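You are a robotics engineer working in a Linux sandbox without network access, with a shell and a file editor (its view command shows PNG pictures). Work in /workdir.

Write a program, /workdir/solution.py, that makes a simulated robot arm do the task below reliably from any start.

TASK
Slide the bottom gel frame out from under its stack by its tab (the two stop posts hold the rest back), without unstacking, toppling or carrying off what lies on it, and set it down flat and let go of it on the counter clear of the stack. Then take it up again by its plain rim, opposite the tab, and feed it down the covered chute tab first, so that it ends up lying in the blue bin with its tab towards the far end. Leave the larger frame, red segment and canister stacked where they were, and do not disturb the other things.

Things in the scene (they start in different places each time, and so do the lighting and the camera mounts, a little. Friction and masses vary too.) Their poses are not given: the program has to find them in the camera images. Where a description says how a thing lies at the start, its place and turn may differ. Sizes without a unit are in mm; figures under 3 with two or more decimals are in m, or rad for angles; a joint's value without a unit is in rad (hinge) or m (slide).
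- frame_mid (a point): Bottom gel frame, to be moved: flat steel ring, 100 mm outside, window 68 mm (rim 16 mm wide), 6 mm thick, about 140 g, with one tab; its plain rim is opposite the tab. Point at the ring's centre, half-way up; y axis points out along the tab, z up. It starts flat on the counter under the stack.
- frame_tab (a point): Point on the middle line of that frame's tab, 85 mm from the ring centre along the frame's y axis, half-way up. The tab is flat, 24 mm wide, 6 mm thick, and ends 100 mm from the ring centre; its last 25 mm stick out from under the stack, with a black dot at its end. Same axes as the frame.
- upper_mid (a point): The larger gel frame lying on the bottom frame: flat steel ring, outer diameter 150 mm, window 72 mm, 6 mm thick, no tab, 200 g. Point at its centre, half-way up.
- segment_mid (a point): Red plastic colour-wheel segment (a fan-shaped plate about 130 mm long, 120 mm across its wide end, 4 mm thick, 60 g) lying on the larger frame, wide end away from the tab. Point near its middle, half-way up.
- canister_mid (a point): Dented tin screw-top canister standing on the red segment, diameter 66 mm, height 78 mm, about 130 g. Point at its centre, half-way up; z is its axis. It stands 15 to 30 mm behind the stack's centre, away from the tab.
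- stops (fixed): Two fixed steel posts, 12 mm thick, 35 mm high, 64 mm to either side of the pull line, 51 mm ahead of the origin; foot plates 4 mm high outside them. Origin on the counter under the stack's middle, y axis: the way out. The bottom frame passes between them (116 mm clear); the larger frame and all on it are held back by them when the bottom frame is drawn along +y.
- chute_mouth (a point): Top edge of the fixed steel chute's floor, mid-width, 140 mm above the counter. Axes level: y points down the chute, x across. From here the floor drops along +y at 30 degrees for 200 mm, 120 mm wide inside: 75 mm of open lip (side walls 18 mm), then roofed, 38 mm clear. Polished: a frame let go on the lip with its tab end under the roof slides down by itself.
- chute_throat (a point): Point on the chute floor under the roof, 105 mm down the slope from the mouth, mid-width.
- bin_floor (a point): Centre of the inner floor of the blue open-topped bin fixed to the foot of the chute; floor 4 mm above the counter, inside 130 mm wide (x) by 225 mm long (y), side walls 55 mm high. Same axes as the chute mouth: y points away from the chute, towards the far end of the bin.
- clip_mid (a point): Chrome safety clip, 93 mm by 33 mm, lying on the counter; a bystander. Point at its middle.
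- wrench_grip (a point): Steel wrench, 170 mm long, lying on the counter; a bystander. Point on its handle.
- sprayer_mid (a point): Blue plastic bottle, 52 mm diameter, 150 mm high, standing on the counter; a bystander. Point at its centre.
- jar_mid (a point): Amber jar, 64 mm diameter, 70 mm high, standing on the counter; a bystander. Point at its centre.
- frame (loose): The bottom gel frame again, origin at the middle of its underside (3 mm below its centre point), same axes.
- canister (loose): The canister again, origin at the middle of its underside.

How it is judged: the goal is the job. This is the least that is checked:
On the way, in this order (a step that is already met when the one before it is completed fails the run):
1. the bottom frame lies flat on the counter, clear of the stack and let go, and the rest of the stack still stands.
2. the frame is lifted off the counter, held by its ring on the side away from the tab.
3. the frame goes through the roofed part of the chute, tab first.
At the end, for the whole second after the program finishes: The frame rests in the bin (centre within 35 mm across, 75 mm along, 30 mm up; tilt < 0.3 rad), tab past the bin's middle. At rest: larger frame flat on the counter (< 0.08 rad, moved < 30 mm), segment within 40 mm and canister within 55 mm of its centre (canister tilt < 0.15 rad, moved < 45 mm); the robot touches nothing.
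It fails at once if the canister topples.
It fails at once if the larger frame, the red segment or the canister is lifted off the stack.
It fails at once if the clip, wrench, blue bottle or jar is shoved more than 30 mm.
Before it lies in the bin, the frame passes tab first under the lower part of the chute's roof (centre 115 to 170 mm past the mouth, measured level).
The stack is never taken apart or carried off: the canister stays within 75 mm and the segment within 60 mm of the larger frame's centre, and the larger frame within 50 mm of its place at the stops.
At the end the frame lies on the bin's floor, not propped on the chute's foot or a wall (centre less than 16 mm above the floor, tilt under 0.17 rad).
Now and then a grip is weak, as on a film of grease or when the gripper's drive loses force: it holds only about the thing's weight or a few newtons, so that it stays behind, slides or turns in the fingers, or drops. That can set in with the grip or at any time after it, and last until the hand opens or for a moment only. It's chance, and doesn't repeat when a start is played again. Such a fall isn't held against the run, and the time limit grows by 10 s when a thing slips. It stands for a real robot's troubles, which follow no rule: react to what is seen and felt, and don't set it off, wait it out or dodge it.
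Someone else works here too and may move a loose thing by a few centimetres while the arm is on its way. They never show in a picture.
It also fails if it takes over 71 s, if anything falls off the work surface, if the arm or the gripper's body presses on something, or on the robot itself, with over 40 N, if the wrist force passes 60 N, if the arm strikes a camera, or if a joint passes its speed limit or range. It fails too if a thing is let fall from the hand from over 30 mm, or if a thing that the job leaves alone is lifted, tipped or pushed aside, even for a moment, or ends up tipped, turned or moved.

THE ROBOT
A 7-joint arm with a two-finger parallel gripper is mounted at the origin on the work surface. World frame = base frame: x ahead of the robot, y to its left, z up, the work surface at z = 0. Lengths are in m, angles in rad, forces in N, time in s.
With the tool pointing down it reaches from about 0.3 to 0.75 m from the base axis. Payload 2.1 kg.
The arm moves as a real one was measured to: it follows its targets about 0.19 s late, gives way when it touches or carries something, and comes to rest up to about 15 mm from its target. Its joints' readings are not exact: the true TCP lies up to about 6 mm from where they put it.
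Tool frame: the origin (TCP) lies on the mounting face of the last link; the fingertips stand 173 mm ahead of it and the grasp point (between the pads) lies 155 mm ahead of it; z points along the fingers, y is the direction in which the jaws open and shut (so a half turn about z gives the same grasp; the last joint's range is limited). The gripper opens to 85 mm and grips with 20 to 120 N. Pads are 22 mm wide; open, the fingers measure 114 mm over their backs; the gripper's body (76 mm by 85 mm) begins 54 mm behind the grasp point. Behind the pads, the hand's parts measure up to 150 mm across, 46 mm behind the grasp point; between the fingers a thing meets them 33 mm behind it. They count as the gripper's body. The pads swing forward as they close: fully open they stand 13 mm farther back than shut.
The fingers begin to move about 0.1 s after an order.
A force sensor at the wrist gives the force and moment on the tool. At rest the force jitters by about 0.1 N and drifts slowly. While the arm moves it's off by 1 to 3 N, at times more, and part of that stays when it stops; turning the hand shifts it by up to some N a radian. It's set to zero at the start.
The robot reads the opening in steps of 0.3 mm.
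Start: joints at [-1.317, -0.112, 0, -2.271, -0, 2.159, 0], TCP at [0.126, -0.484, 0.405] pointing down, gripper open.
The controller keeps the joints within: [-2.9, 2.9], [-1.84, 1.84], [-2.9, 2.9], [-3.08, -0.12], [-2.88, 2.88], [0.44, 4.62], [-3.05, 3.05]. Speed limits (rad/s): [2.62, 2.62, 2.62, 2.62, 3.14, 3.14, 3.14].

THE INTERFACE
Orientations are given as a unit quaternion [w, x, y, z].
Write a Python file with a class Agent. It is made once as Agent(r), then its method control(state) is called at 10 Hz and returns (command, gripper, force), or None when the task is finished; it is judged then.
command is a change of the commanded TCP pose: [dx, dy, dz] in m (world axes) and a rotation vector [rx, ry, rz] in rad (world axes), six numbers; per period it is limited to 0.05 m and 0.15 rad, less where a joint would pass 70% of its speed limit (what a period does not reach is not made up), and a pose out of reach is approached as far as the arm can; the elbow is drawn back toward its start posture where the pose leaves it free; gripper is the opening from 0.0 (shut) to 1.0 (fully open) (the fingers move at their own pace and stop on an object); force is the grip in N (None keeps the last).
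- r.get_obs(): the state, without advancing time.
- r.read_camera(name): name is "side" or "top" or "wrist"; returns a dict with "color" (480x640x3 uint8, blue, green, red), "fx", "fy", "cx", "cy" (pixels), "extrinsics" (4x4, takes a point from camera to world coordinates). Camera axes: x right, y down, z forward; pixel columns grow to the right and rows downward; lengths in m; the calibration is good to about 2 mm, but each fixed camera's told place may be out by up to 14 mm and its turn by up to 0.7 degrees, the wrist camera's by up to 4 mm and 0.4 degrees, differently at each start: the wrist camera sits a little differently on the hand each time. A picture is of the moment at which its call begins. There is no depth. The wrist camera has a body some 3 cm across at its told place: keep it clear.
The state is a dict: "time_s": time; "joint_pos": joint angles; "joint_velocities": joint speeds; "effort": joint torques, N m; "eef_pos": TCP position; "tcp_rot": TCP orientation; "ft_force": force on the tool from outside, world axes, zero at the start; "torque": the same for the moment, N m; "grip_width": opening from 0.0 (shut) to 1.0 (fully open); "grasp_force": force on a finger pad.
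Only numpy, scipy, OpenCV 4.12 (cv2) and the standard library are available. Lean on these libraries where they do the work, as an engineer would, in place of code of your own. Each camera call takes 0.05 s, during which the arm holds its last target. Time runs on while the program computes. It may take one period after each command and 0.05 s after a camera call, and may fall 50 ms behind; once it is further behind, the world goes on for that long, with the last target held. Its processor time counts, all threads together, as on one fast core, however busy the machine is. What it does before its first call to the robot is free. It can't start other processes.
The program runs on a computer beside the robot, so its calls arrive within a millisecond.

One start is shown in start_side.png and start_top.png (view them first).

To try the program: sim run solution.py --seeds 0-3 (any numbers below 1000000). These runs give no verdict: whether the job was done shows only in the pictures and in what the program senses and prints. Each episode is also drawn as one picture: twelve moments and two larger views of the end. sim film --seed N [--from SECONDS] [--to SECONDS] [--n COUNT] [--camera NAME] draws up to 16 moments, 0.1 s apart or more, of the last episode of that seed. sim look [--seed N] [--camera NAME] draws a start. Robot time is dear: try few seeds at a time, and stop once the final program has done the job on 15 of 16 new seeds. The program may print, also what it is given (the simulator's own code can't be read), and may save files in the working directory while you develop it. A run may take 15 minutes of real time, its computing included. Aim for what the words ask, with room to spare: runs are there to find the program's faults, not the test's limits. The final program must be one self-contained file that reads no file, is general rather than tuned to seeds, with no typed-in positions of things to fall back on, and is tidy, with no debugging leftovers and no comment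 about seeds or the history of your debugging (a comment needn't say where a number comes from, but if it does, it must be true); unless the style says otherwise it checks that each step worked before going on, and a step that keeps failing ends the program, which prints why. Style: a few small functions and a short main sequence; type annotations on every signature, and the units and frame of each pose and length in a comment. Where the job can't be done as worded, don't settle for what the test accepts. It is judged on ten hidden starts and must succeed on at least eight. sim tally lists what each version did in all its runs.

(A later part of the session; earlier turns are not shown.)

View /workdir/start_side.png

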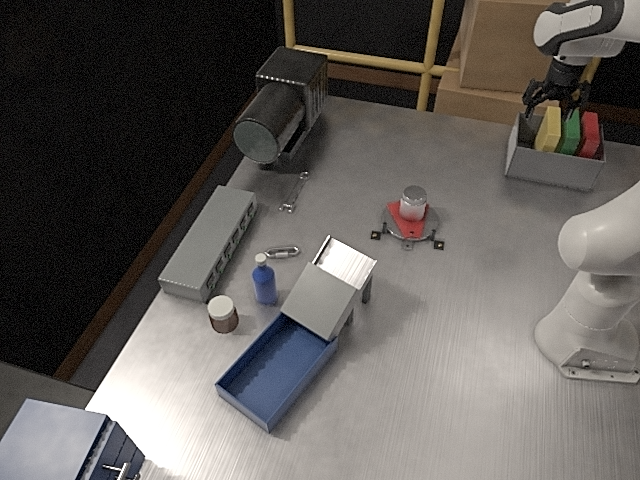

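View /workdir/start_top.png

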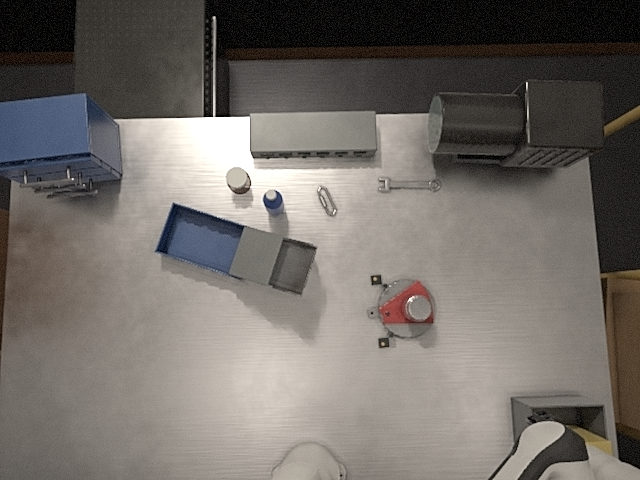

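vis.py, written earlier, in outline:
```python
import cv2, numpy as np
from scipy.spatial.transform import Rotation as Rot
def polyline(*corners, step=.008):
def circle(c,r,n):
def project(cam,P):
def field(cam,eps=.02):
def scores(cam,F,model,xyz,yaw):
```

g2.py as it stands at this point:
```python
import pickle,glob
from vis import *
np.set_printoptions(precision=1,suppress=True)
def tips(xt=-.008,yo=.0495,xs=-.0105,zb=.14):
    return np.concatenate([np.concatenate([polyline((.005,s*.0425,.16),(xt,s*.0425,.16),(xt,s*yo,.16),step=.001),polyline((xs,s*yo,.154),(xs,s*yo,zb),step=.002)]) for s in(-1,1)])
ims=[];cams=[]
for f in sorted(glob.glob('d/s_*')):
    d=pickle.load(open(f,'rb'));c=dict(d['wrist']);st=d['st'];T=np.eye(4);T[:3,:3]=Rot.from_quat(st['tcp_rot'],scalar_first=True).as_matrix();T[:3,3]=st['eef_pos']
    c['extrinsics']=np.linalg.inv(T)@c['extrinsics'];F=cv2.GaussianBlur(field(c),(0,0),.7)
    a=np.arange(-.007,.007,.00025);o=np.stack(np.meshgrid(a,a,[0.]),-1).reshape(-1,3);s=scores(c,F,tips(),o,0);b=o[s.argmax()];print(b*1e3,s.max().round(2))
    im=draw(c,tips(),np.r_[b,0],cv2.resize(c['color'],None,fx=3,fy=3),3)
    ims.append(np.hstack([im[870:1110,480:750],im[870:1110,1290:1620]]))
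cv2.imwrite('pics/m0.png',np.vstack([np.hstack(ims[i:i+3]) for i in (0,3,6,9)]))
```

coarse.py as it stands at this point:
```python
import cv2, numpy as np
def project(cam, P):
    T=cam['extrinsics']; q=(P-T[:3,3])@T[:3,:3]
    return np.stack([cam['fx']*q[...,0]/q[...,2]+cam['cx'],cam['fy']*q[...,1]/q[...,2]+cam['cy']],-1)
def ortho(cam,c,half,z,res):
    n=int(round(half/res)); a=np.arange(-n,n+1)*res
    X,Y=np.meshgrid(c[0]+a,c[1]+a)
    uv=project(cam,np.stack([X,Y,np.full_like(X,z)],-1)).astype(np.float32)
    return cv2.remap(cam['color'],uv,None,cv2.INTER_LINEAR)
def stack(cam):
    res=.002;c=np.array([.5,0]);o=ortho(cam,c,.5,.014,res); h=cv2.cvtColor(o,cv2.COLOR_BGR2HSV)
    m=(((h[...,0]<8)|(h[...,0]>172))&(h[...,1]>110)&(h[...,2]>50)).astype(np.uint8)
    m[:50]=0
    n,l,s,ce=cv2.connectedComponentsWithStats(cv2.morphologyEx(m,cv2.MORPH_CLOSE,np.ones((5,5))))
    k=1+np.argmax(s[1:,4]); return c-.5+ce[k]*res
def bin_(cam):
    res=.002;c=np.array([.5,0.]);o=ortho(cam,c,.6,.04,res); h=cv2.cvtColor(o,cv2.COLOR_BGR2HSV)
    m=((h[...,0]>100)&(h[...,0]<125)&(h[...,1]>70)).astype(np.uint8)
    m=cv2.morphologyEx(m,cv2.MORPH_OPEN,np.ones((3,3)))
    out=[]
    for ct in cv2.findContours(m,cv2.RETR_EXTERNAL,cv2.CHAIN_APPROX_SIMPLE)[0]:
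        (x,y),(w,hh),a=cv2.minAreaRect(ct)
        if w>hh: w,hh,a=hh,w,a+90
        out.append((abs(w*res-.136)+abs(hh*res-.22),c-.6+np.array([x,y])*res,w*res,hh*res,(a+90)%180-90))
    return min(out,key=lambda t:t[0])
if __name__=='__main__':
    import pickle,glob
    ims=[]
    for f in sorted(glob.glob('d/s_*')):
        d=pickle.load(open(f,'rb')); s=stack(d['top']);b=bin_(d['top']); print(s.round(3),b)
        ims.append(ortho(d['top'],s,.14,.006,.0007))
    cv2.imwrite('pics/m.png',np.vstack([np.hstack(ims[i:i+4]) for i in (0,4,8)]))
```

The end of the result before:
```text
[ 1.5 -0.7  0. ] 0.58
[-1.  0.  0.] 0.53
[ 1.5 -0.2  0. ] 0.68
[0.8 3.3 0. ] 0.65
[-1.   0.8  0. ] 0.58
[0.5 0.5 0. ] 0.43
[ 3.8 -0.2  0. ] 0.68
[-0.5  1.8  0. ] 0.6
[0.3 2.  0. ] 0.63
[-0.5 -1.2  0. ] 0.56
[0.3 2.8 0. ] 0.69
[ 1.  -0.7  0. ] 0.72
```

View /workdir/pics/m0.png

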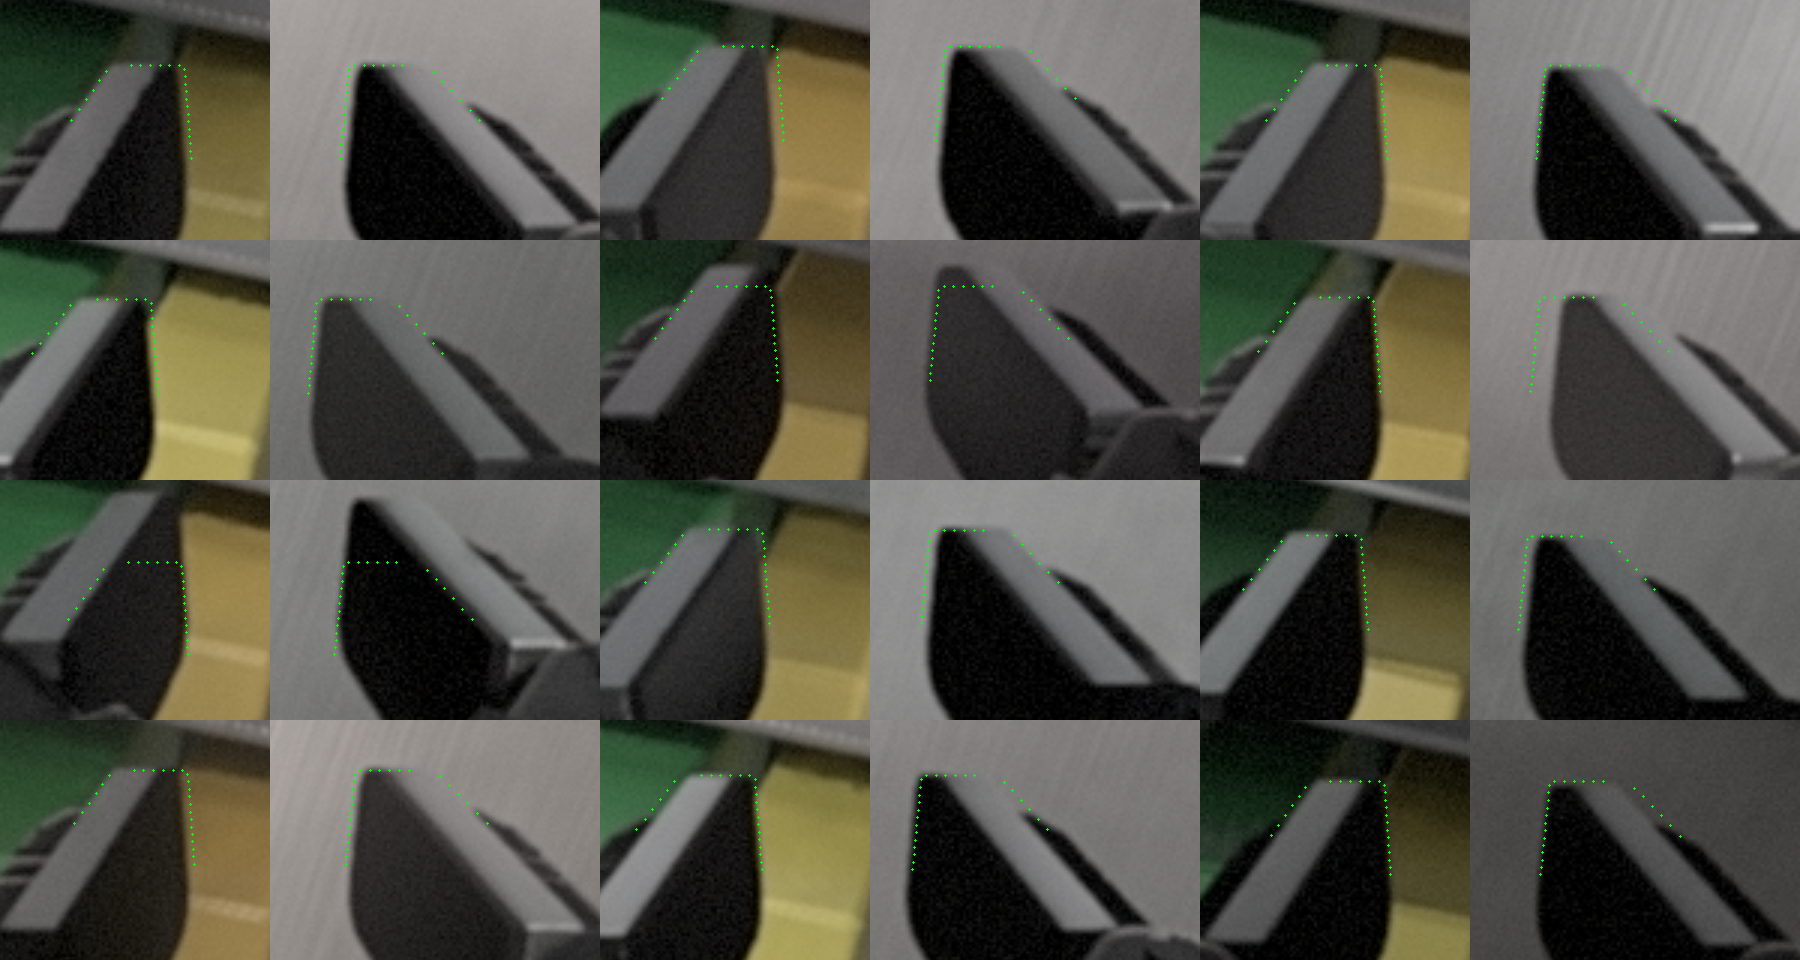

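```bash
cd /workdir; cat > g2.py <<'E'
import pickle,glob
from vis import *
np.set_printoptions(precision=1,suppress=True)
def tips(xt,yo,yi,xs,xf,xe,yp):
    return np.concatenate([np.concatenate([polyline((xe,s*yi,.16),(xt,s*yi,.16),step=.0015),polyline((xt,s*yi,.16),(xt,s*yo,.16),step=.0007),
      polyline((xs,s*yp,.154),(xs,s*yp,.130),step=.0029),polyline((xf,s*yi,.154),(xf,s*yi,.140),step=.0029)]) for s in(-1,1)])
g=np.array([-.0085,.0485,.0425,-.0105,.011,.005,.0445])
D=[]
for f in sorted(glob.glob('d/s_*')):
    d=pickle.load(open(f,'rb'));c=dict(d['wrist']);st=d['st'];T=np.eye(4);T[:3,:3]=Rot.from_quat(st['tcp_rot'],scalar_first=True).as_matrix();T[:3,3]=st['eef_pos']
    c['extrinsics']=np.linalg.inv(T)@c['extrinsics'];D.append((c,cv2.GaussianBlur(field(c),(0,0),.8)))
a=np.arange(-.007,.007,.0005);o=np.stack(np.meshgrid(a,a,a[::2]),-1).reshape(-1,3)
for it in range(3):
    B=[o[scores(c,F,tips(*g),o,0).argmax()] for c,F in D]
    for j in (3,4,6):
        g=max([g+np.eye(7)[j]*e for e in np.linspace(-.003,.003,25)],key=lambda g:sum(scores(c,F,tips(*g),b[None],0)[0] for (c,F),b in zip(D,B)))
    print(g*1e3,np.mean(B,0)*1e3)
ims=[]
for (c,F),b in zip(D,B):
    print(b*1e3,scores(c,F,tips(*g),b[None],0)*100)
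    im=draw(c,tips(*g),np.r_[b,0],cv2.resize(c['color'],None,fx=3,fy=3),3)
    ims.append(np.hstack([im[870:1170,480:750],im[870:1170,1290:1620]]))
cv2.imwrite('pics/m0.png',np.vstack([np.hstack(ims[i:i+3]) for i in (0,3,6,9)]))
E
python3 g2.py
```

View /workdir/pics/m0.png

```text
[-8.5 48.5 42.5 -9.8 11.   5.  44.5] [-0.3  0.6 -0.7]
[-8.5 48.5 42.5 -9.3 11.2  5.  44.5] [-0.6  0.7 -1.3]
[-8.5 48.5 42.5 -9.  11.5  5.  44.5] [-0.8  0.7 -1.5]
[ 0.5 -0.5 -3. ] [84.9]
[-2.   0.5 -3. ] [85.5]
[ 1.5 -0.  -1. ] [84.1]
[-0.   3.5 -2. ] [84.7]
[-2.5  0.5  2. ] [77.9]
[-1.5 -0.5 -5. ] [83.]
[-4.  -0.5  1. ] [77.4]
[-1.5  1.5 -2. ] [80.5]
[-0.5  2.  -2. ] [85.8]
[-1.5 -1.  -3. ] [86.5]
[ 0.5  3.  -0. ] [87.2]
[ 1.5 -0.5 -0. ] [82.4]
```

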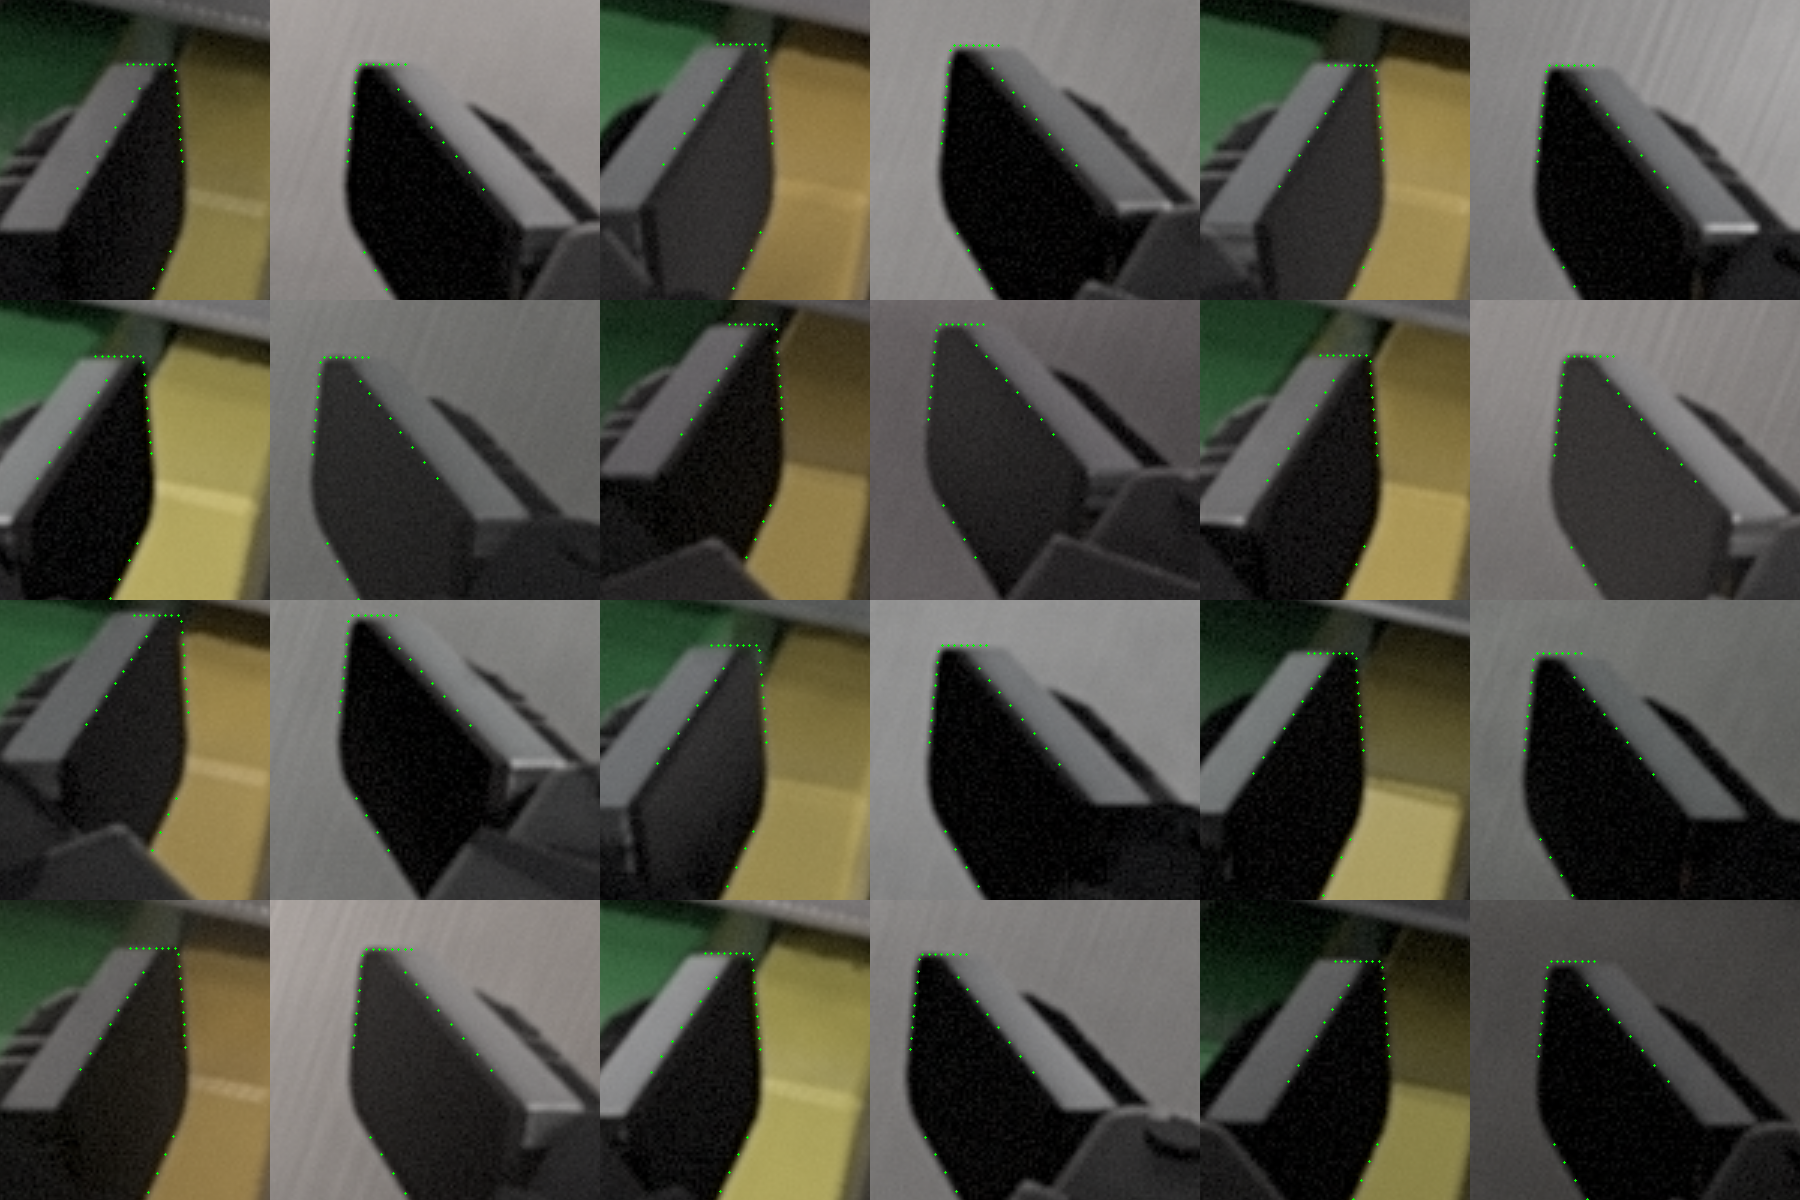

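```bash
cd /workdir; cat > solution.py <<'E'
"""Draw the bottom gel frame out of its stack, set it down, and feed it down the chute.

Lengths are in m, angles in rad, forces in N and times in s throughout.
A *pose* is [x, y, z, yaw] in the world frame unless a comment names another frame.
A *hand pose* is [x, y, z, yaw, pitch] of the point between the fingertips, world frame: yaw is
the heading of the tool's x axis, pitch leans the hand about that axis (0: straight down).
An *edge model* is an (n, 2, 3) array of points and edge directions in its object's frame.
"""
from collections import deque
from typing import Any, Callable, Generator, NamedTuple, Optional, Sequence

import cv2
import numpy as np
from scipy.spatial.transform import Rotation

Array = np.ndarray
Steps = Generator[Array, None, Any]  # yields one arm command per control period

PERIOD = 0.1
TIP = np.array([0.0, 0.0, 0.173])  # fingertips, tool frame
STROKE = 0.085                     # jaw opening when fully open
THICKNESS = 0.006                  # of the frame
DOT_Y = 0.092                      # from the ring's centre to the dot on the tab
SLOPE = np.pi / 6                  # of the chute
MOUTH_HEIGHT = 0.14                # above the counter
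BIN_Y = 0.281                      # from the mouth to the middle of the bin, level
BEND_Y = 0.095                     # ring centre along the pull line once it is past the posts
CLEAR = 0.145                      # ring centre to stack centre that counts as clear
TRIES = 4


class Failure(Exception):
    """A step could not be done; the message says why."""


class Grip(NamedTuple):
    """A way of holding the frame."""
    pose: Array     # of the fingertips, in the gel frame's own axes
    width: float    # of the part between the pads
    opening: float  # of the jaws on the way down
    force: float


class Site(NamedTuple):
    """Poses found by the survey."""
    chute: Array  # the mouth
    stops: Array  # on the counter under the stack's middle
    park: Array   # where the frame is to be set down


# ---------------------------------------------------------------- geometry

def place(pose: Array, points: Any) -> Array:
    """Take points (..., 3) from the frame of `pose` to the world."""
    return np.asarray(points) @ Rotation.from_euler("z", pose[3]).as_matrix().T + pose[:3]


def local(pose: Array, points: Array) -> Array:
    """Take world points (..., 3) to the frame of `pose`."""
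    return (points - pose[:3]) @ Rotation.from_euler("z", pose[3]).as_matrix()


def compose(pose: Array, inner: Sequence[float]) -> Array:
    """World pose of the pose `inner`, which is given in the frame of `pose`."""
    return np.r_[place(pose, inner[:3]), pose[3] + inner[3]]


def wrap(angle: float) -> float:
    return (angle + np.pi) % (2 * np.pi) - np.pi


def hand_at(pose: Array, up: float = 0.0, pitch: float = 0.0) -> Array:
    """Hand pose `up` above `pose`, its yaw within the last joint's half turn either way."""
    bearing = np.arctan2(pose[1], pose[0])
    return np.r_[pose[:2], pose[2] + up, bearing + wrap(pose[3] - bearing), pitch]


def on_slope(across: float, down: float, above: float) -> Array:
    """Point in the mouth's frame, from distances across, down and square to the chute floor."""
    return Rotation.from_euler("x", -SLOPE).apply([across, down, above])


def ring_grip(turn: float) -> Grip:
    """One finger in the window and one outside, `turn` round the ring from the plain rim."""
    return Grip(compose(np.array([0, 0, 0, turn]), [0, -0.042, 0, 0]), 0.017, 0.040, 80.0)


RIM_GRIP = ring_grip(0.0)
TAB_GRIP = Grip(np.array([0, 0.095, 0, np.pi / 2]), 0.024, 0.044, 60.0)  # camera over the ring


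# ---------------------------------------------------------------- edge models

def outline(*corners: Any, step: float = 0.01) -> Array:
    """Edge model of the line through `corners`, with a point about every `step`."""
    parts = []
    for start, end in zip(np.array(corners[:-1]), np.array(corners[1:])):
        length = np.linalg.norm(end - start)
        count = max(3, round(length / step))
        points = start + (end - start) * (np.arange(count)[:, None] + 0.5) / count
        parts.append(np.stack([points, np.tile((end - start) / length, (count, 1))], 1))
    return np.concatenate(parts)


def circle(centre: Sequence[float], radius: float, count: int) -> Array:
    """Edge model of a level circle."""
    angle = np.linspace(0, 2 * np.pi, count, endpoint=False)
    spoke = np.stack([np.cos(angle), np.sin(angle), 0 * angle], 1)
    return np.stack([centre + radius * spoke, np.cross([0, 0, 1], spoke)], 1)


def mirrored(*halves: Array, axis: int = 0) -> Array:
    """Edge model of `halves` together with their mirror image along `axis`."""
    half = np.concatenate(halves)
    return np.concatenate([half, half * (1 - 2 * np.eye(3)[axis])])


FINGERS = mirrored(  # the pads when fully open, tool frame
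    outline((0.005, 0.043, 0.16), (-0.0085, 0.043, 0.16), step=0.0015),
    outline((-0.0085, 0.043, 0.16), (-0.0085, 0.049, 0.16), step=0.0007),
    outline((-0.0097, 0.045, 0.154), (-0.0097, 0.045, 0.13), step=0.003),
    outline((0.011, 0.043, 0.154), (0.011, 0.043, 0.14), step=0.003), axis=1)
STOPS = mirrored(  # foot plates and their bolts
    outline((0.07, 0.06, 0.004), (0.07, 0.082, 0.004), (0.096, 0.082, 0.004),
            (0.096, 0.056, 0.004), (0.085, 0.056, 0.004), step=0.005),
    circle((0.086, 0.072, 0.008), 0.005, 10))
UPPER_FRAME = circle((0, 0, 0.012), 0.075, 24)  # in the stops' frame
CHUTE = mirrored(  # roof, mouth, lip walls and bin rim, in the mouth's frame
    outline(*(on_slope(x, y, 0.042) for x, y in
              [(0, 0.075), (0.064, 0.075), (0.064, 0.2), (0, 0.2)])),
    outline(on_slope(0, 0, 0), on_slope(0.06, 0, 0)),
    outline(on_slope(0.064, 0, 0.018), on_slope(0.064, 0.07, 0.018)),
    outline((0.069, 0.22, -0.085), (0.069, 0.397, -0.085), (0, 0.397, -0.085), step=0.02))
RING = np.concatenate([circle((0, 0, THICKNESS), 0.05, 44), circle((0, 0, THICKNESS), 0.034, 32)])
DOT = circle((0, 0, THICKNESS), 0.0038, 16)  # origin on the underside, below the dot
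TAB = mirrored(outline((0.012, 0.052, THICKNESS), (0.012, 0.1, THICKNESS), (0, 0.1, THICKNESS),
                       step=0.003))
FRAME = np.concatenate([RING, TAB, circle((0, DOT_Y, THICKNESS), 0.0038, 16)])


# ---------------------------------------------------------------- vision

class View:
    """One picture, with the means to match edge models to it."""

    def __init__(self, shot: dict, extrinsics: Array) -> None:
        self.color = shot["color"]
        self.focal = np.array([shot["fx"], shot["fy"]])
        self.centre = np.array([shot["cx"], shot["cy"]])
        self.axes, self.origin = extrinsics[:3, :3], extrinsics[:3, 3]
        # Edge direction as a doubled angle, so that light-on-dark and dark-on-light agree;
        # its length saturates, so that faint edges count nearly as much as strong ones.
        image = cv2.GaussianBlur(cv2.log(self.color.astype(np.float32) + 20), (0, 0), 0.9)
        gx, gy = (cv2.Sobel(image, -1, dx, 1 - dx, scale=1 / 8) for dx in (1, 0))
        xx, yy, xy = (cv2.transform(g, np.full((1, 3), 1 / 3)) for g in (gx * gx, gy * gy, gx * gy))
        energy = xx + yy + 0.015 ** 2
        self.edges = cv2.merge([(yy - xx) / energy, -2 * xy / energy])

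    def pixels(self, points: Array) -> Array:
        """Pixel positions of world points."""
        ray = (points - self.origin) @ self.axes
        return ray[..., :2] / ray[..., 2:] * self.focal + self.centre

    def ground(self, pixels: Array, height: float) -> Array:
        """World points at z = `height` seen at `pixels` (n, 2)."""
        ray = np.c_[(pixels - self.centre) / self.focal, np.ones(len(pixels))] @ self.axes.T
        return self.origin + ray * (height - self.origin[2]) / ray[:, 2:]

    def agreement(self, edges: Array, model: Array, pose: Array, shifts: Array) -> Array:
        """How well (up to 1) `model` lies on `edges` at `pose` moved by each of `shifts`."""
        points = place(pose, model[:, 0])
        along = self.pixels(place(pose, model[:, 0] + 1e-3 * model[:, 1])) - self.pixels(points)
        angle = 2 * np.arctan2(along[:, 1], along[:, 0])
        where = self.pixels(points + shifts[:, None]).astype(np.float32)
        seen = cv2.remap(edges, where, None, cv2.INTER_LINEAR).reshape(len(shifts), -1)
        return seen @ np.c_[np.cos(angle), np.sin(angle)].ravel() / len(model)

    def fit(self, model: Array, pose: Array, step: float, xy: float = 0.0, z: float = 0.0,
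            yaw: float = 0.0) -> tuple[Array, float]:
        """Best pose of `model` within +-xy, z, yaw of `pose`, and its score; coarse to fine."""
        pixel = np.linalg.norm(pose[:3] - self.origin) / self.focal[0]
        unit = np.array([1, 1, 1.5, 1 / np.linalg.norm(model[:, 0, :2], axis=1).mean()])
        span = np.array([xy, xy, z, yaw])
        while True:
            edges = cv2.GaussianBlur(self.edges, (0, 0), max(0.6, 0.5 * step / pixel))
            *offsets, turns = (np.linspace(-s, s, 2 * int(np.ceil(s / (step * u) - 1e-6)) + 1)
                               for s, u in zip(span, unit))
            shifts = np.stack(np.meshgrid(*offsets), -1).reshape(-1, 3)
            scores = np.array([self.agreement(edges, model, pose + [0, 0, 0, turn], shifts)
                               for turn in turns])
            turn, shift = np.unravel_index(scores.argmax(), scores.shape)
            pose = pose + np.r_[shifts[shift], turns[turn]]
            if step < 0.8 * pixel:
                return pose, float(scores.max())
            span, step = np.minimum(span, step * unit), step / 2

    def patches(self, low: tuple, high: tuple, height: float, swap: bool = False) -> list[tuple]:
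        """(centre, long side's heading, width, length) of each patch within an HSV range."""
        hsv = cv2.cvtColor(self.color, cv2.COLOR_RGB2HSV if swap else cv2.COLOR_BGR2HSV)
        mask = cv2.morphologyEx(cv2.inRange(hsv, low, high), cv2.MORPH_OPEN, np.ones((3, 3)))
        found = []
        for contour in cv2.findContours(mask, cv2.RETR_EXTERNAL, cv2.CHAIN_APPROX_SIMPLE)[0]:
            points = self.ground(contour[:, 0], height)[:, :2].astype(np.float32)
            centre, (a, b), degrees = cv2.minAreaRect(points)
            found.append((centre, np.radians(degrees + 90 * (b > a)), min(a, b), max(a, b)))
        return found


def best_fit(fits: list[tuple[Array, float]], least: float, what: str) -> Array:
    """The pose that scored best; a failure if none reaches `least`."""
    pose, score = max(fits, key=lambda fit: fit[1], default=(None, 0.0))
    if score < least:
        raise Failure(f"cannot make out {what} (match {score:.2f})")
    return pose


def spot_chute(top: View) -> Array:
    """Rough pose of the mouth: the chute model tried at both ends of each bin-sized blue patch."""
    fits = []
    for centre, heading, width, length in top.patches((100, 60, 20), (125, 255, 255), 0.04):
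        if 0.09 < width < 0.24 and 0.14 < length < 0.3:
            for turn in (-np.pi / 2, np.pi / 2):
                guess = compose(np.r_[centre, MOUTH_HEIGHT, heading + turn], [0, -0.295, 0, 0])
                fits.append(top.fit(CHUTE, guess, 0.007, xy=0.056, yaw=0.2))
    return best_fit(fits, 0.2, "the chute from above")


def spot_stops(top: View) -> Array:
    """Rough pose of the stops: their model tried round each segment-sized red patch."""
    model = np.concatenate([STOPS, UPPER_FRAME])
    fits = [top.fit(model, np.r_[centre, 0, 0], 0.005, xy=0.035, yaw=np.pi)
            for centre, _, width, length
            in top.patches((110, 90, 35), (130, 255, 255), 0.016, swap=True)
            if width > 0.05 and 0.08 < length < 0.18]
    return best_fit(fits, 0.15, "the stack from above")


def find_by_dot(view: View, guess: Array, reach: float, stops: Array) -> Optional[Array]:
    """Pose of a frame that may be partly under the stack, its dot within `reach` of `guess`'s."""
    dot, score = view.fit(DOT, compose(guess, [0, DOT_Y, 0, 0]), 0.0012, xy=reach)
    model = np.concatenate([RING, TAB]) - [[0, DOT_Y, 0], [0, 0, 0]]
    uncovered = np.linalg.norm(local(stops, place(dot, model[:, 0]))[:, :2], axis=1) > 0.08
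    if score < 0.55 or uncovered.sum() < 8:
        return None
    dot, _ = view.fit(model[uncovered], dot, 0.0005, yaw=0.35)
    return compose(dot, [0, -DOT_Y, 0, 0])


def find_by_ring(view: View, guess: Array, reach: float) -> Optional[Array]:
    """Pose of a frame lying in the open, at any turn, its centre within `reach` of `guess`."""
    pose, _ = view.fit(RING, guess, max(0.002, reach / 50), xy=reach)
    pose, _ = view.fit(FRAME[len(RING):], pose, 0.002, yaw=np.pi)
    pose, score = view.fit(FRAME, pose, 0.001, xy=0.002, yaw=0.04)
    return pose if score > 0.25 else None


# ---------------------------------------------------------------- the arm

def attitude(hand: Array) -> Rotation:
    """Tool orientation of a hand pose."""
    return Rotation.from_euler("ZX", [hand[3], np.pi - hand[4]])


class Arm:
    """Fingertip motion with the arm's standing error trimmed out, the jaws, and the cameras."""

    def __init__(self, robot: Any) -> None:
        self.robot = robot
        self.sense(robot.get_obs())
        self.sent = self.state["eef_pos"], self.rotation  # commanded TCP pose
        self.goal = np.r_[self.tip, self.rotation.as_euler("ZYX")[0], 0.0]  # hand pose
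        self.recent = deque([self.goal] * 4, maxlen=4)  # the arm follows two goals behind
        self.trim = np.zeros(6)         # shift and rotation vector added to the goal, world axes
        self.camera_shift = np.zeros(3)  # wrist camera's true place less its told one, tool frame
        self.opening, self.force = STROKE, 40.0

    def sense(self, state: dict) -> None:
        self.state = state
        self.rotation = Rotation.from_quat(state["tcp_rot"], scalar_first=True)
        self.tip = state["eef_pos"] + self.rotation.apply(TIP)
        self.width = state["grip_width"] * STROKE

    def error(self, hand: Array) -> Array:
        """Shift and rotation vector, world axes, from where the hand is to `hand`."""
        return np.r_[hand[:3] - self.tip, (attitude(hand) * self.rotation.inv()).as_rotvec()]

    def command(self, goal: Array) -> Array:
        """This period's command towards `goal`; the error is integrated while moving slowly."""
        pace = np.abs(np.diff([*self.recent, goal], axis=0)).max(axis=0)
        if pace[:3].max() < 0.009 and pace[3:].max() < 0.04:
            self.trim += 0.25 * self.error(self.recent[-2])
            self.trim = np.clip(self.trim, *np.outer([-1, 1], [0.025] * 3 + [0.06] * 3))
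        self.goal = goal
        self.recent.append(goal)
        position = goal[:3] - attitude(goal).apply(TIP) + self.trim[:3]
        rotation = Rotation.from_rotvec(self.trim[3:]) * attitude(goal)
        change = np.r_[position - self.sent[0], (rotation * self.sent[1].inv()).as_rotvec()]
        self.sent = position, rotation
        return change

    def wait(self, seconds: float) -> Steps:
        for _ in range(round(seconds / PERIOD)):
            yield self.command(self.goal)

    def move(self, *hands: Array, speed: float = 0.3,
             stop: Callable[[], bool] = lambda: False) -> Steps:
        """Go smoothly through hand poses at the mean `speed`; False if `stop` cut it short."""
        path = np.array([self.goal, *hands])
        legs = np.diff(path, axis=0)
        times = np.r_[0, np.cumsum(np.maximum(np.linalg.norm(legs[:, :3], axis=1) / speed,
                                              np.linalg.norm(legs[:, 3:], axis=1) / 0.85))]
        count = int(np.ceil(max(times[-1], 0.8 * np.sqrt(times[-1])) / PERIOD))
        for share in (1 - np.cos(np.linspace(0, np.pi, count + 1)[1:])) / 2:
            if stop():
                return False
            yield self.command(np.array([np.interp(share * times[-1], times, c) for c in path.T]))
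        return True

    def settle(self, within: float = 0.001) -> Steps:
        """Wait, for a second at most, until the fingertips rest `within` of the goal."""
        for _ in range(10):
            before = self.tip
            yield self.command(self.goal)
            if max(np.linalg.norm(self.tip - p) for p in (before, self.goal[:3])) < within:
                return

    def touch(self, depth: float) -> Steps:
        """Creep along the fingers until they meet something; False if not within `depth`."""
        ahead = attitude(self.goal).apply([0, 0, 1.0])
        free = self.state["ft_force"]
        for _ in range(round(depth / 0.0012)):
            yield self.command(self.goal + np.r_[0.0012 * ahead, 0, 0])
            if (free - self.state["ft_force"]) @ ahead > 4.0:
                self.goal = self.goal + np.r_[(self.tip - self.goal[:3]) @ ahead * ahead, 0, 0]
                self.recent.extend([self.goal] * 4)
                return True
        return False

    def holds(self, grip: Grip) -> bool:
        return abs(self.width - grip.width) < 0.005

    def strained(self) -> bool:
        return np.linalg.norm(self.state["ft_force"]) > 28.0

    def look(self, name: str = "wrist", from_tool: bool = False) -> View:
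        """A picture, its camera placed in the world or, if `from_tool`, in the tool frame."""
        self.sense(self.robot.get_obs())
        shot = self.robot.read_camera(name)
        camera = np.array(shot["extrinsics"])
        if name == "wrist":
            camera[:3, 3] += self.rotation.apply(self.camera_shift)
        if from_tool:
            camera[:3, 3] -= self.state["eef_pos"]
            camera[:3] = self.rotation.inv().as_matrix() @ camera[:3]
        return View(shot, camera)

    def look_from(self, *hands: Array) -> Steps:
        """Go through hand poses and return the wrist camera's view from the last."""
        yield from self.move(*hands)
        yield from self.settle(0.004)
        return self.look()


# ---------------------------------------------------------------- planning

def chute_gap(chute: Array, points: Array) -> Array:
    """Level distance of world points from the footprint of chute and bin."""
    offset = np.abs(local(chute, points)[..., :2] - [0, 0.198])
    return np.linalg.norm(np.maximum(offset - [0.069, 0.2], 0), axis=-1)


def room(chute: Array, stops: Array, pose: Array) -> float:
    """Least margin of an upright hand with its fingertips at `pose` on the counter."""
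    upper = place(pose, [[0, 0.035, 0], [0, -0.035, 0], [-0.05, 0, 0]])  # discs of 42 mm radius
    fingers = place(pose, [[0, 0.02, 0], [0, -0.02, 0]])                 # discs of 15 mm radius
    stack = place(stops, [[0, 0, 0], [0.08, 0.066, 0], [-0.08, 0.066, 0]])
    stack_gap = np.linalg.norm((fingers[:, None] - stack)[..., :2], axis=2) - [0.08, 0.024, 0.024]
    wrist_turn = abs(wrap(pose[3] - np.arctan2(pose[1], pose[0])))
    return min(chute_gap(chute, upper).min() - 0.042, stack_gap.min() - 0.015,
               np.hypot(*pose[:2]) - 0.29, 0.77 - np.hypot(*pose[:2]), 0.2 * (2.8 - wrist_turn))


def choose_park(chute: Array, stops: Array) -> Array:
    """Frame pose with room for both grips, as near to a straight pull as that allows."""
    def merit(veer: float, run: float) -> tuple[float, Array]:
        park = compose(compose(stops, [0, BEND_Y, 0, veer]), [0, run, 0, 0])
        gap = min(room(chute, stops, compose(park, grip.pose)) for grip in (TAB_GRIP, RIM_GRIP))
        return min(gap, 0.025) - 0.01 * abs(veer) - 0.01 * run, park

    options = [merit(veer, run) for veer in np.linspace(-0.8, 0.8, 17)
               for run in (0.07, 0.08, 0.09, 0.1)]
    return max(options, key=lambda option: option[0])[1]


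def way_out(site: Site, frame: Array) -> list[Array]:
    """Frame poses that lead from `frame` between the posts to the parking place."""
    y = local(site.stops, frame[:3])[1]
    return [compose(site.stops, [0, along, 0, 0]) for along in (y + 0.02, BEND_Y)
            if y + 0.01 < along <= BEND_Y] + [site.park]


def is_clear(site: Site, frame: Array) -> bool:
    return np.linalg.norm((frame - site.stops)[:2]) > CLEAR


# ---------------------------------------------------------------- the steps

def survey(arm: Arm) -> Steps:
    """Find chute and stops from above, then exactly with the wrist camera; returns the Site."""
    top = arm.look("top")
    chute, stops = spot_chute(top), spot_stops(top)
    yield from arm.move(hand_at(compose(chute, [0.045, 0.08, 0, 0]), up=0.11))
    fingers = arm.look(from_tool=True).fit(FINGERS, np.zeros(4), 0.001, xy=0.006, z=0.006)
    arm.camera_shift = -best_fit([fingers], 0.4, "the fingertips")[:3]
    view = yield from arm.look_from()
    chute = best_fit([view.fit(CHUTE, chute, 0.004, xy=0.036, z=0.006, yaw=0.06)], 0.3, "the chute")

    arm.opening = TAB_GRIP.opening
    over_tab = compose(stops, TAB_GRIP.pose)
    view = yield from arm.look_from(hand_at(over_tab, up=0.2), hand_at(over_tab, up=0.11))
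    stops, _ = view.fit(STOPS, stops, 0.003, xy=0.039, yaw=0.12)
    stops = best_fit([view.fit(STOPS, stops, 0.001, xy=0.004, z=0.009, yaw=0.02)], 0.3, "the stops")
    return Site(chute, stops, choose_park(chute, stops))


def take_hold(arm: Arm, site: Site, frame: Array, grip: Grip) -> Steps:
    """Look again from close by, feel for the counter and grip; returns the frame's pose or None."""
    arm.opening, arm.force = grip.opening, grip.force
    above = hand_at(compose(frame, grip.pose), up=0.04)
    view = yield from arm.look_from(np.r_[above[:2], arm.goal[2], above[3:]], above)
    if grip is TAB_GRIP:
        near = find_by_dot(view, frame, 0.012, site.stops)
    else:
        near, score = view.fit(RING, frame, 0.001, xy=0.012)
        near = near if score > 0.2 else None
    if near is None or np.linalg.norm(place(near, grip.pose[:3]) - place(frame, grip.pose[:3])) > 0.008:
        return None
    target = compose(near, grip.pose)
    yield from arm.move(hand_at(target, up=0.02), speed=0.08)
    yield from arm.settle()
    free = arm.state["ft_force"][2]
    yield from arm.move(hand_at(target, up=0.005), speed=0.03,
                        stop=lambda: arm.state["ft_force"][2] - free > 5.0)
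    touched = yield from arm.touch(0.018)
    if not touched or arm.goal[2] > target[2] + 0.004:
        return None
    yield from arm.move(arm.goal + [0, 0, 0.0025, 0, 0])  # the pads swing forward as they close
    arm.opening = 0.0
    yield from arm.wait(0.7)
    return near if arm.holds(grip) else None


def let_go(arm: Arm, grip: Grip) -> Steps:
    """Open the jaws and rise clear of the posts."""
    arm.opening = grip.opening
    yield from arm.wait(0.4)
    yield from arm.move(arm.goal + [0, 0, 0.045, 0, 0], speed=0.15)


def drag(arm: Arm, grip: Grip, frames: list[Array]) -> Steps:
    """Slide the held frame along the counter through poses; returns the pose it got to."""
    path = [hand_at(compose(frame, grip.pose)) for frame in frames]
    yield from arm.move(*(np.r_[hand[:2], arm.goal[2], hand[3:]] for hand in path), speed=0.05,
                        stop=lambda: arm.strained() or not arm.holds(grip))
    if not arm.holds(grip) or arm.strained():
        print("the frame slipped or snagged while being slid")
        arm.goal = np.r_[arm.tip[:2], arm.goal[2:]]
    yield from arm.wait(0.2)
    hand = np.r_[arm.tip[:2], frames[-1][2], arm.goal[3] - grip.pose[3]]
    return compose(hand, np.r_[-grip.pose[:3], 0])


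def look_for_frame(arm: Arm, guess: Array, reach: float, height: float) -> Steps:
    """Look down with the fingertips `height` above `guess`; returns the frame's pose or None."""
    over = hand_at(compose(guess, [0.02, 0, 0, 0]), up=height)
    view = yield from arm.look_from(np.r_[arm.goal[:2], over[2], arm.goal[3:]], over)
    return find_by_ring(view, guess, reach)


def slide_out(arm: Arm, site: Site) -> Steps:
    """Draw the frame out by its tab and let go; returns its pose, seen clear of the stack."""
    guess = site.stops
    for _ in range(TRIES):
        view = yield from arm.look_from(hand_at(compose(guess, TAB_GRIP.pose), up=0.11))
        frame = find_by_dot(view, guess, 0.05, site.stops)
        if frame is None:
            continue
        guess = frame
        held = yield from take_hold(arm, site, frame, TAB_GRIP)
        if held is not None:
            guess = yield from drag(arm, TAB_GRIP, way_out(site, held))
        yield from let_go(arm, TAB_GRIP)
        if is_clear(site, guess):
            frame = yield from look_for_frame(arm, guess, 0.06, 0.11)
            if frame is not None and is_clear(site, frame):
                return frame
    raise Failure("could not draw the frame clear of the stack")


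def ring_in_hand(arm: Arm) -> Optional[Array]:
    """Centre of the ring in the tool frame, if it sits square in the rim grip."""
    if not arm.holds(RIM_GRIP):
        return None
    nominal = np.array([0, RIM_GRIP.pose[1], TIP[2] - 2 * THICKNESS + 0.001, 0])
    ring, score = arm.look(from_tool=True).fit(RING, nominal, 0.001, xy=0.006)
    return ring[:3] if score > 0.2 else None


def put_back(arm: Arm, site: Site) -> Steps:
    """Lay a frame that has shifted in the fingers down at the parking place and let go."""
    rest = compose(site.park, RIM_GRIP.pose)
    arm.force = 20.0  # lets a drooping frame turn level as its tab meets the counter
    yield from arm.move(hand_at(rest, up=arm.goal[2] - rest[2]), hand_at(rest, up=0.002),
                        speed=0.1, stop=arm.strained)
    yield from let_go(arm, RIM_GRIP)


def feed(arm: Arm, site: Site) -> Steps:
    """Carry the held frame to the lip and let it slide; False if it shifted or fell on the way."""
    def over_lip(down: float, above: float) -> Array:
        return hand_at(compose(site.chute, np.r_[on_slope(across, down, above), 0]), pitch=SLOPE)

    def lost() -> bool:
        return not arm.holds(RIM_GRIP) or arm.strained()

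    yield from arm.move(arm.goal + [0, 0, 0.015, 0, 0], speed=0.05)
    yield from arm.wait(0.2)
    ring = ring_in_hand(arm)
    if ring is None:
        return False
    across = -ring[0]
    start = over_lip(-0.09, 0.045)
    outside = hand_at(compose(site.park, RIM_GRIP.pose), up=arm.goal[2] - site.park[2])
    if chute_gap(site.chute, place(arm.goal, [0, 0.1, 0])) > 0.06:
        outside = arm.goal
    if not (yield from arm.move(outside, np.r_[outside[:2], start[2], outside[3:]], start,
                                speed=0.2, stop=lost)):
        return False
    yield from arm.move(over_lip(-0.085, 0.016), speed=0.08, stop=lost)
    if lost() or ring_in_hand(arm) is None:
        return False
    yield from arm.move(over_lip(0.0, 0.012), speed=0.08, stop=lost)
    yield from arm.settle(0.002)
    if not lost():
        yield from arm.touch(0.024)
    arm.opening = 0.03
    yield from arm.wait(0.3)
    yield from arm.move(over_lip(0.0, 0.03), over_lip(-0.03, 0.08), speed=0.15)
    return True


def in_bin(arm: Arm, site: Site) -> Steps:
    """Look into the bin; returns the frame's pose there or None."""
    arm.opening = STROKE
    middle = compose(site.chute, [0, BIN_Y, 0.004 - MOUTH_HEIGHT, 0])
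    return (yield from look_for_frame(arm, middle, 0.07, 0.24))


def deliver(arm: Arm, site: Site, frame: Array) -> Steps:
    """Take the frame by its plain rim and send it down the chute, starting over after a slip."""
    for _ in range(TRIES):
        if (yield from take_hold(arm, site, frame, RIM_GRIP)) is None:
            yield from let_go(arm, RIM_GRIP)
        elif (yield from feed(arm, site)):
            landed = yield from in_bin(arm, site)
            print(landed, local(site.chute, landed[:3]), landed[3] - site.chute[3])
            return
        else:
            yield from put_back(arm, site)
        frame = yield from look_for_frame(arm, site.park, 0.1, 0.2)
    raise Failure("could not get the frame into the bin")


def do_job(arm: Arm) -> Steps:
    site = yield from survey(arm)
    frame = yield from slide_out(arm, site)
    yield from deliver(arm, site, frame)


class Agent:
    def __init__(self, r: Any) -> None:
        self.arm = Arm(r)
        self.job = do_job(self.arm)

    def control(self, state: dict) -> Optional[tuple[Array, float, float]]:
        self.arm.sense(state)
        try:
            return next(self.job), self.arm.opening / STROKE, self.arm.force
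        except StopIteration:
            print("done: the frame lies in the bin")
        except Failure as reason:
            print(f"stopped: {reason}")
        return None
E
cat > t1.py <<'E'
import pickle,glob,time
from solution import *
np.set_printoptions(precision=3,suppress=True,linewidth=170)
def draw(v,model,pose,im,k=1,col=(0,255,0)):
    for u in v.pixels(place(pose,model[:,0])): cv2.circle(im,tuple(np.round((u+.5)*k-.5).astype(int)),1,col,-1)
of=View.fit
def f(s,m,*a,**k):
    t=time.process_time();r=of(s,m,*a,**k);print('   fit',len(m),r[0],round(r[1],2),round(time.process_time()-t,2));return r
View.fit=f; cv2.setNumThreads(1)
if __name__=='__main__':
  ims=[]
  for fn in sorted(glob.glob('d/s_*')):
    d=pickle.load(open(fn,'rb'));v=View(d['top'],d['top']['extrinsics']);c=spot_chute(v);s=spot_stops(v);t=time.time();p=choose_park(c,s)
    print(local(s,c[:3]),local(s,p[:3]),round(p[3]-s[3],2),[round(room(c,s,compose(p,g.pose)),3) for g in(TAB_GRIP,RIM_GRIP)],time.time()-t)
    im=v.color.copy();draw(v,CHUTE,c,im);draw(v,STOPS,s,im);draw(v,FRAME,p,im,col=(0,255,255));ims.append(im[100:420,100:540])
  cv2.imwrite('pics/m.png',np.vstack([np.hstack(ims[i:i+4]) for i in (0,4,8)]))
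E
OPENBLAS_NUM_THREADS=1 python3 t1.py
```

View /workdir/pics/m.png

```text
   fit 98 [ 0.573 -0.038  0.14  -0.207] 0.78 0.03
   fit 98 [0.663 0.546 0.14  3.035] 0.3 0.03
   fit 98 [0.984 0.372 0.14  0.129] 0.25 0.02
   fit 98 [0.917 0.972 0.14  3.221] 0.15 0.02
   fit 78 [ 0.468 -0.315  0.    -0.344] 0.59 0.12
[0.005 0.296 0.14 ] [0.065 0.158 0.   ] -0.8 [np.float64(0.023), np.float64(0.021)] 0.01558828353881836
   fit 98 [ 0.466  0.026  0.14  -0.368] 0.84 0.02
   fit 98 [0.644 0.528 0.14  2.823] 0.3 0.03
   fit 78 [ 0.392 -0.278  0.     0.086] 0.6 0.12
[0.099 0.297 0.14 ] [-0.027  0.181  0.   ] 0.3 [np.float64(0.025), np.float64(0.027)] 0.012840986251831055
Traceback (most recent call last):
  File "/workdir/t1.py", line 13, in <module>
    d=pickle.load(open(fn,'rb'));v=View(d['top'],d['top']['extrinsics']);c=spot_chute(v);s=spot_stops(v);t=time.time();p=choose_park(c,s)
                                                                           ~~~~~~~~~~^^^
  File "/workdir/solution.py", line 225, in spot_chute
    return best_fit(fits, 0.2, "the chute from above")
  File "/workdir/solution.py", line 213, in best_fit
    raise Failure(f"cannot make out {what} (match {score:.2f})")
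solution.Failure: cannot make out the chute from above (match 0.00)
```

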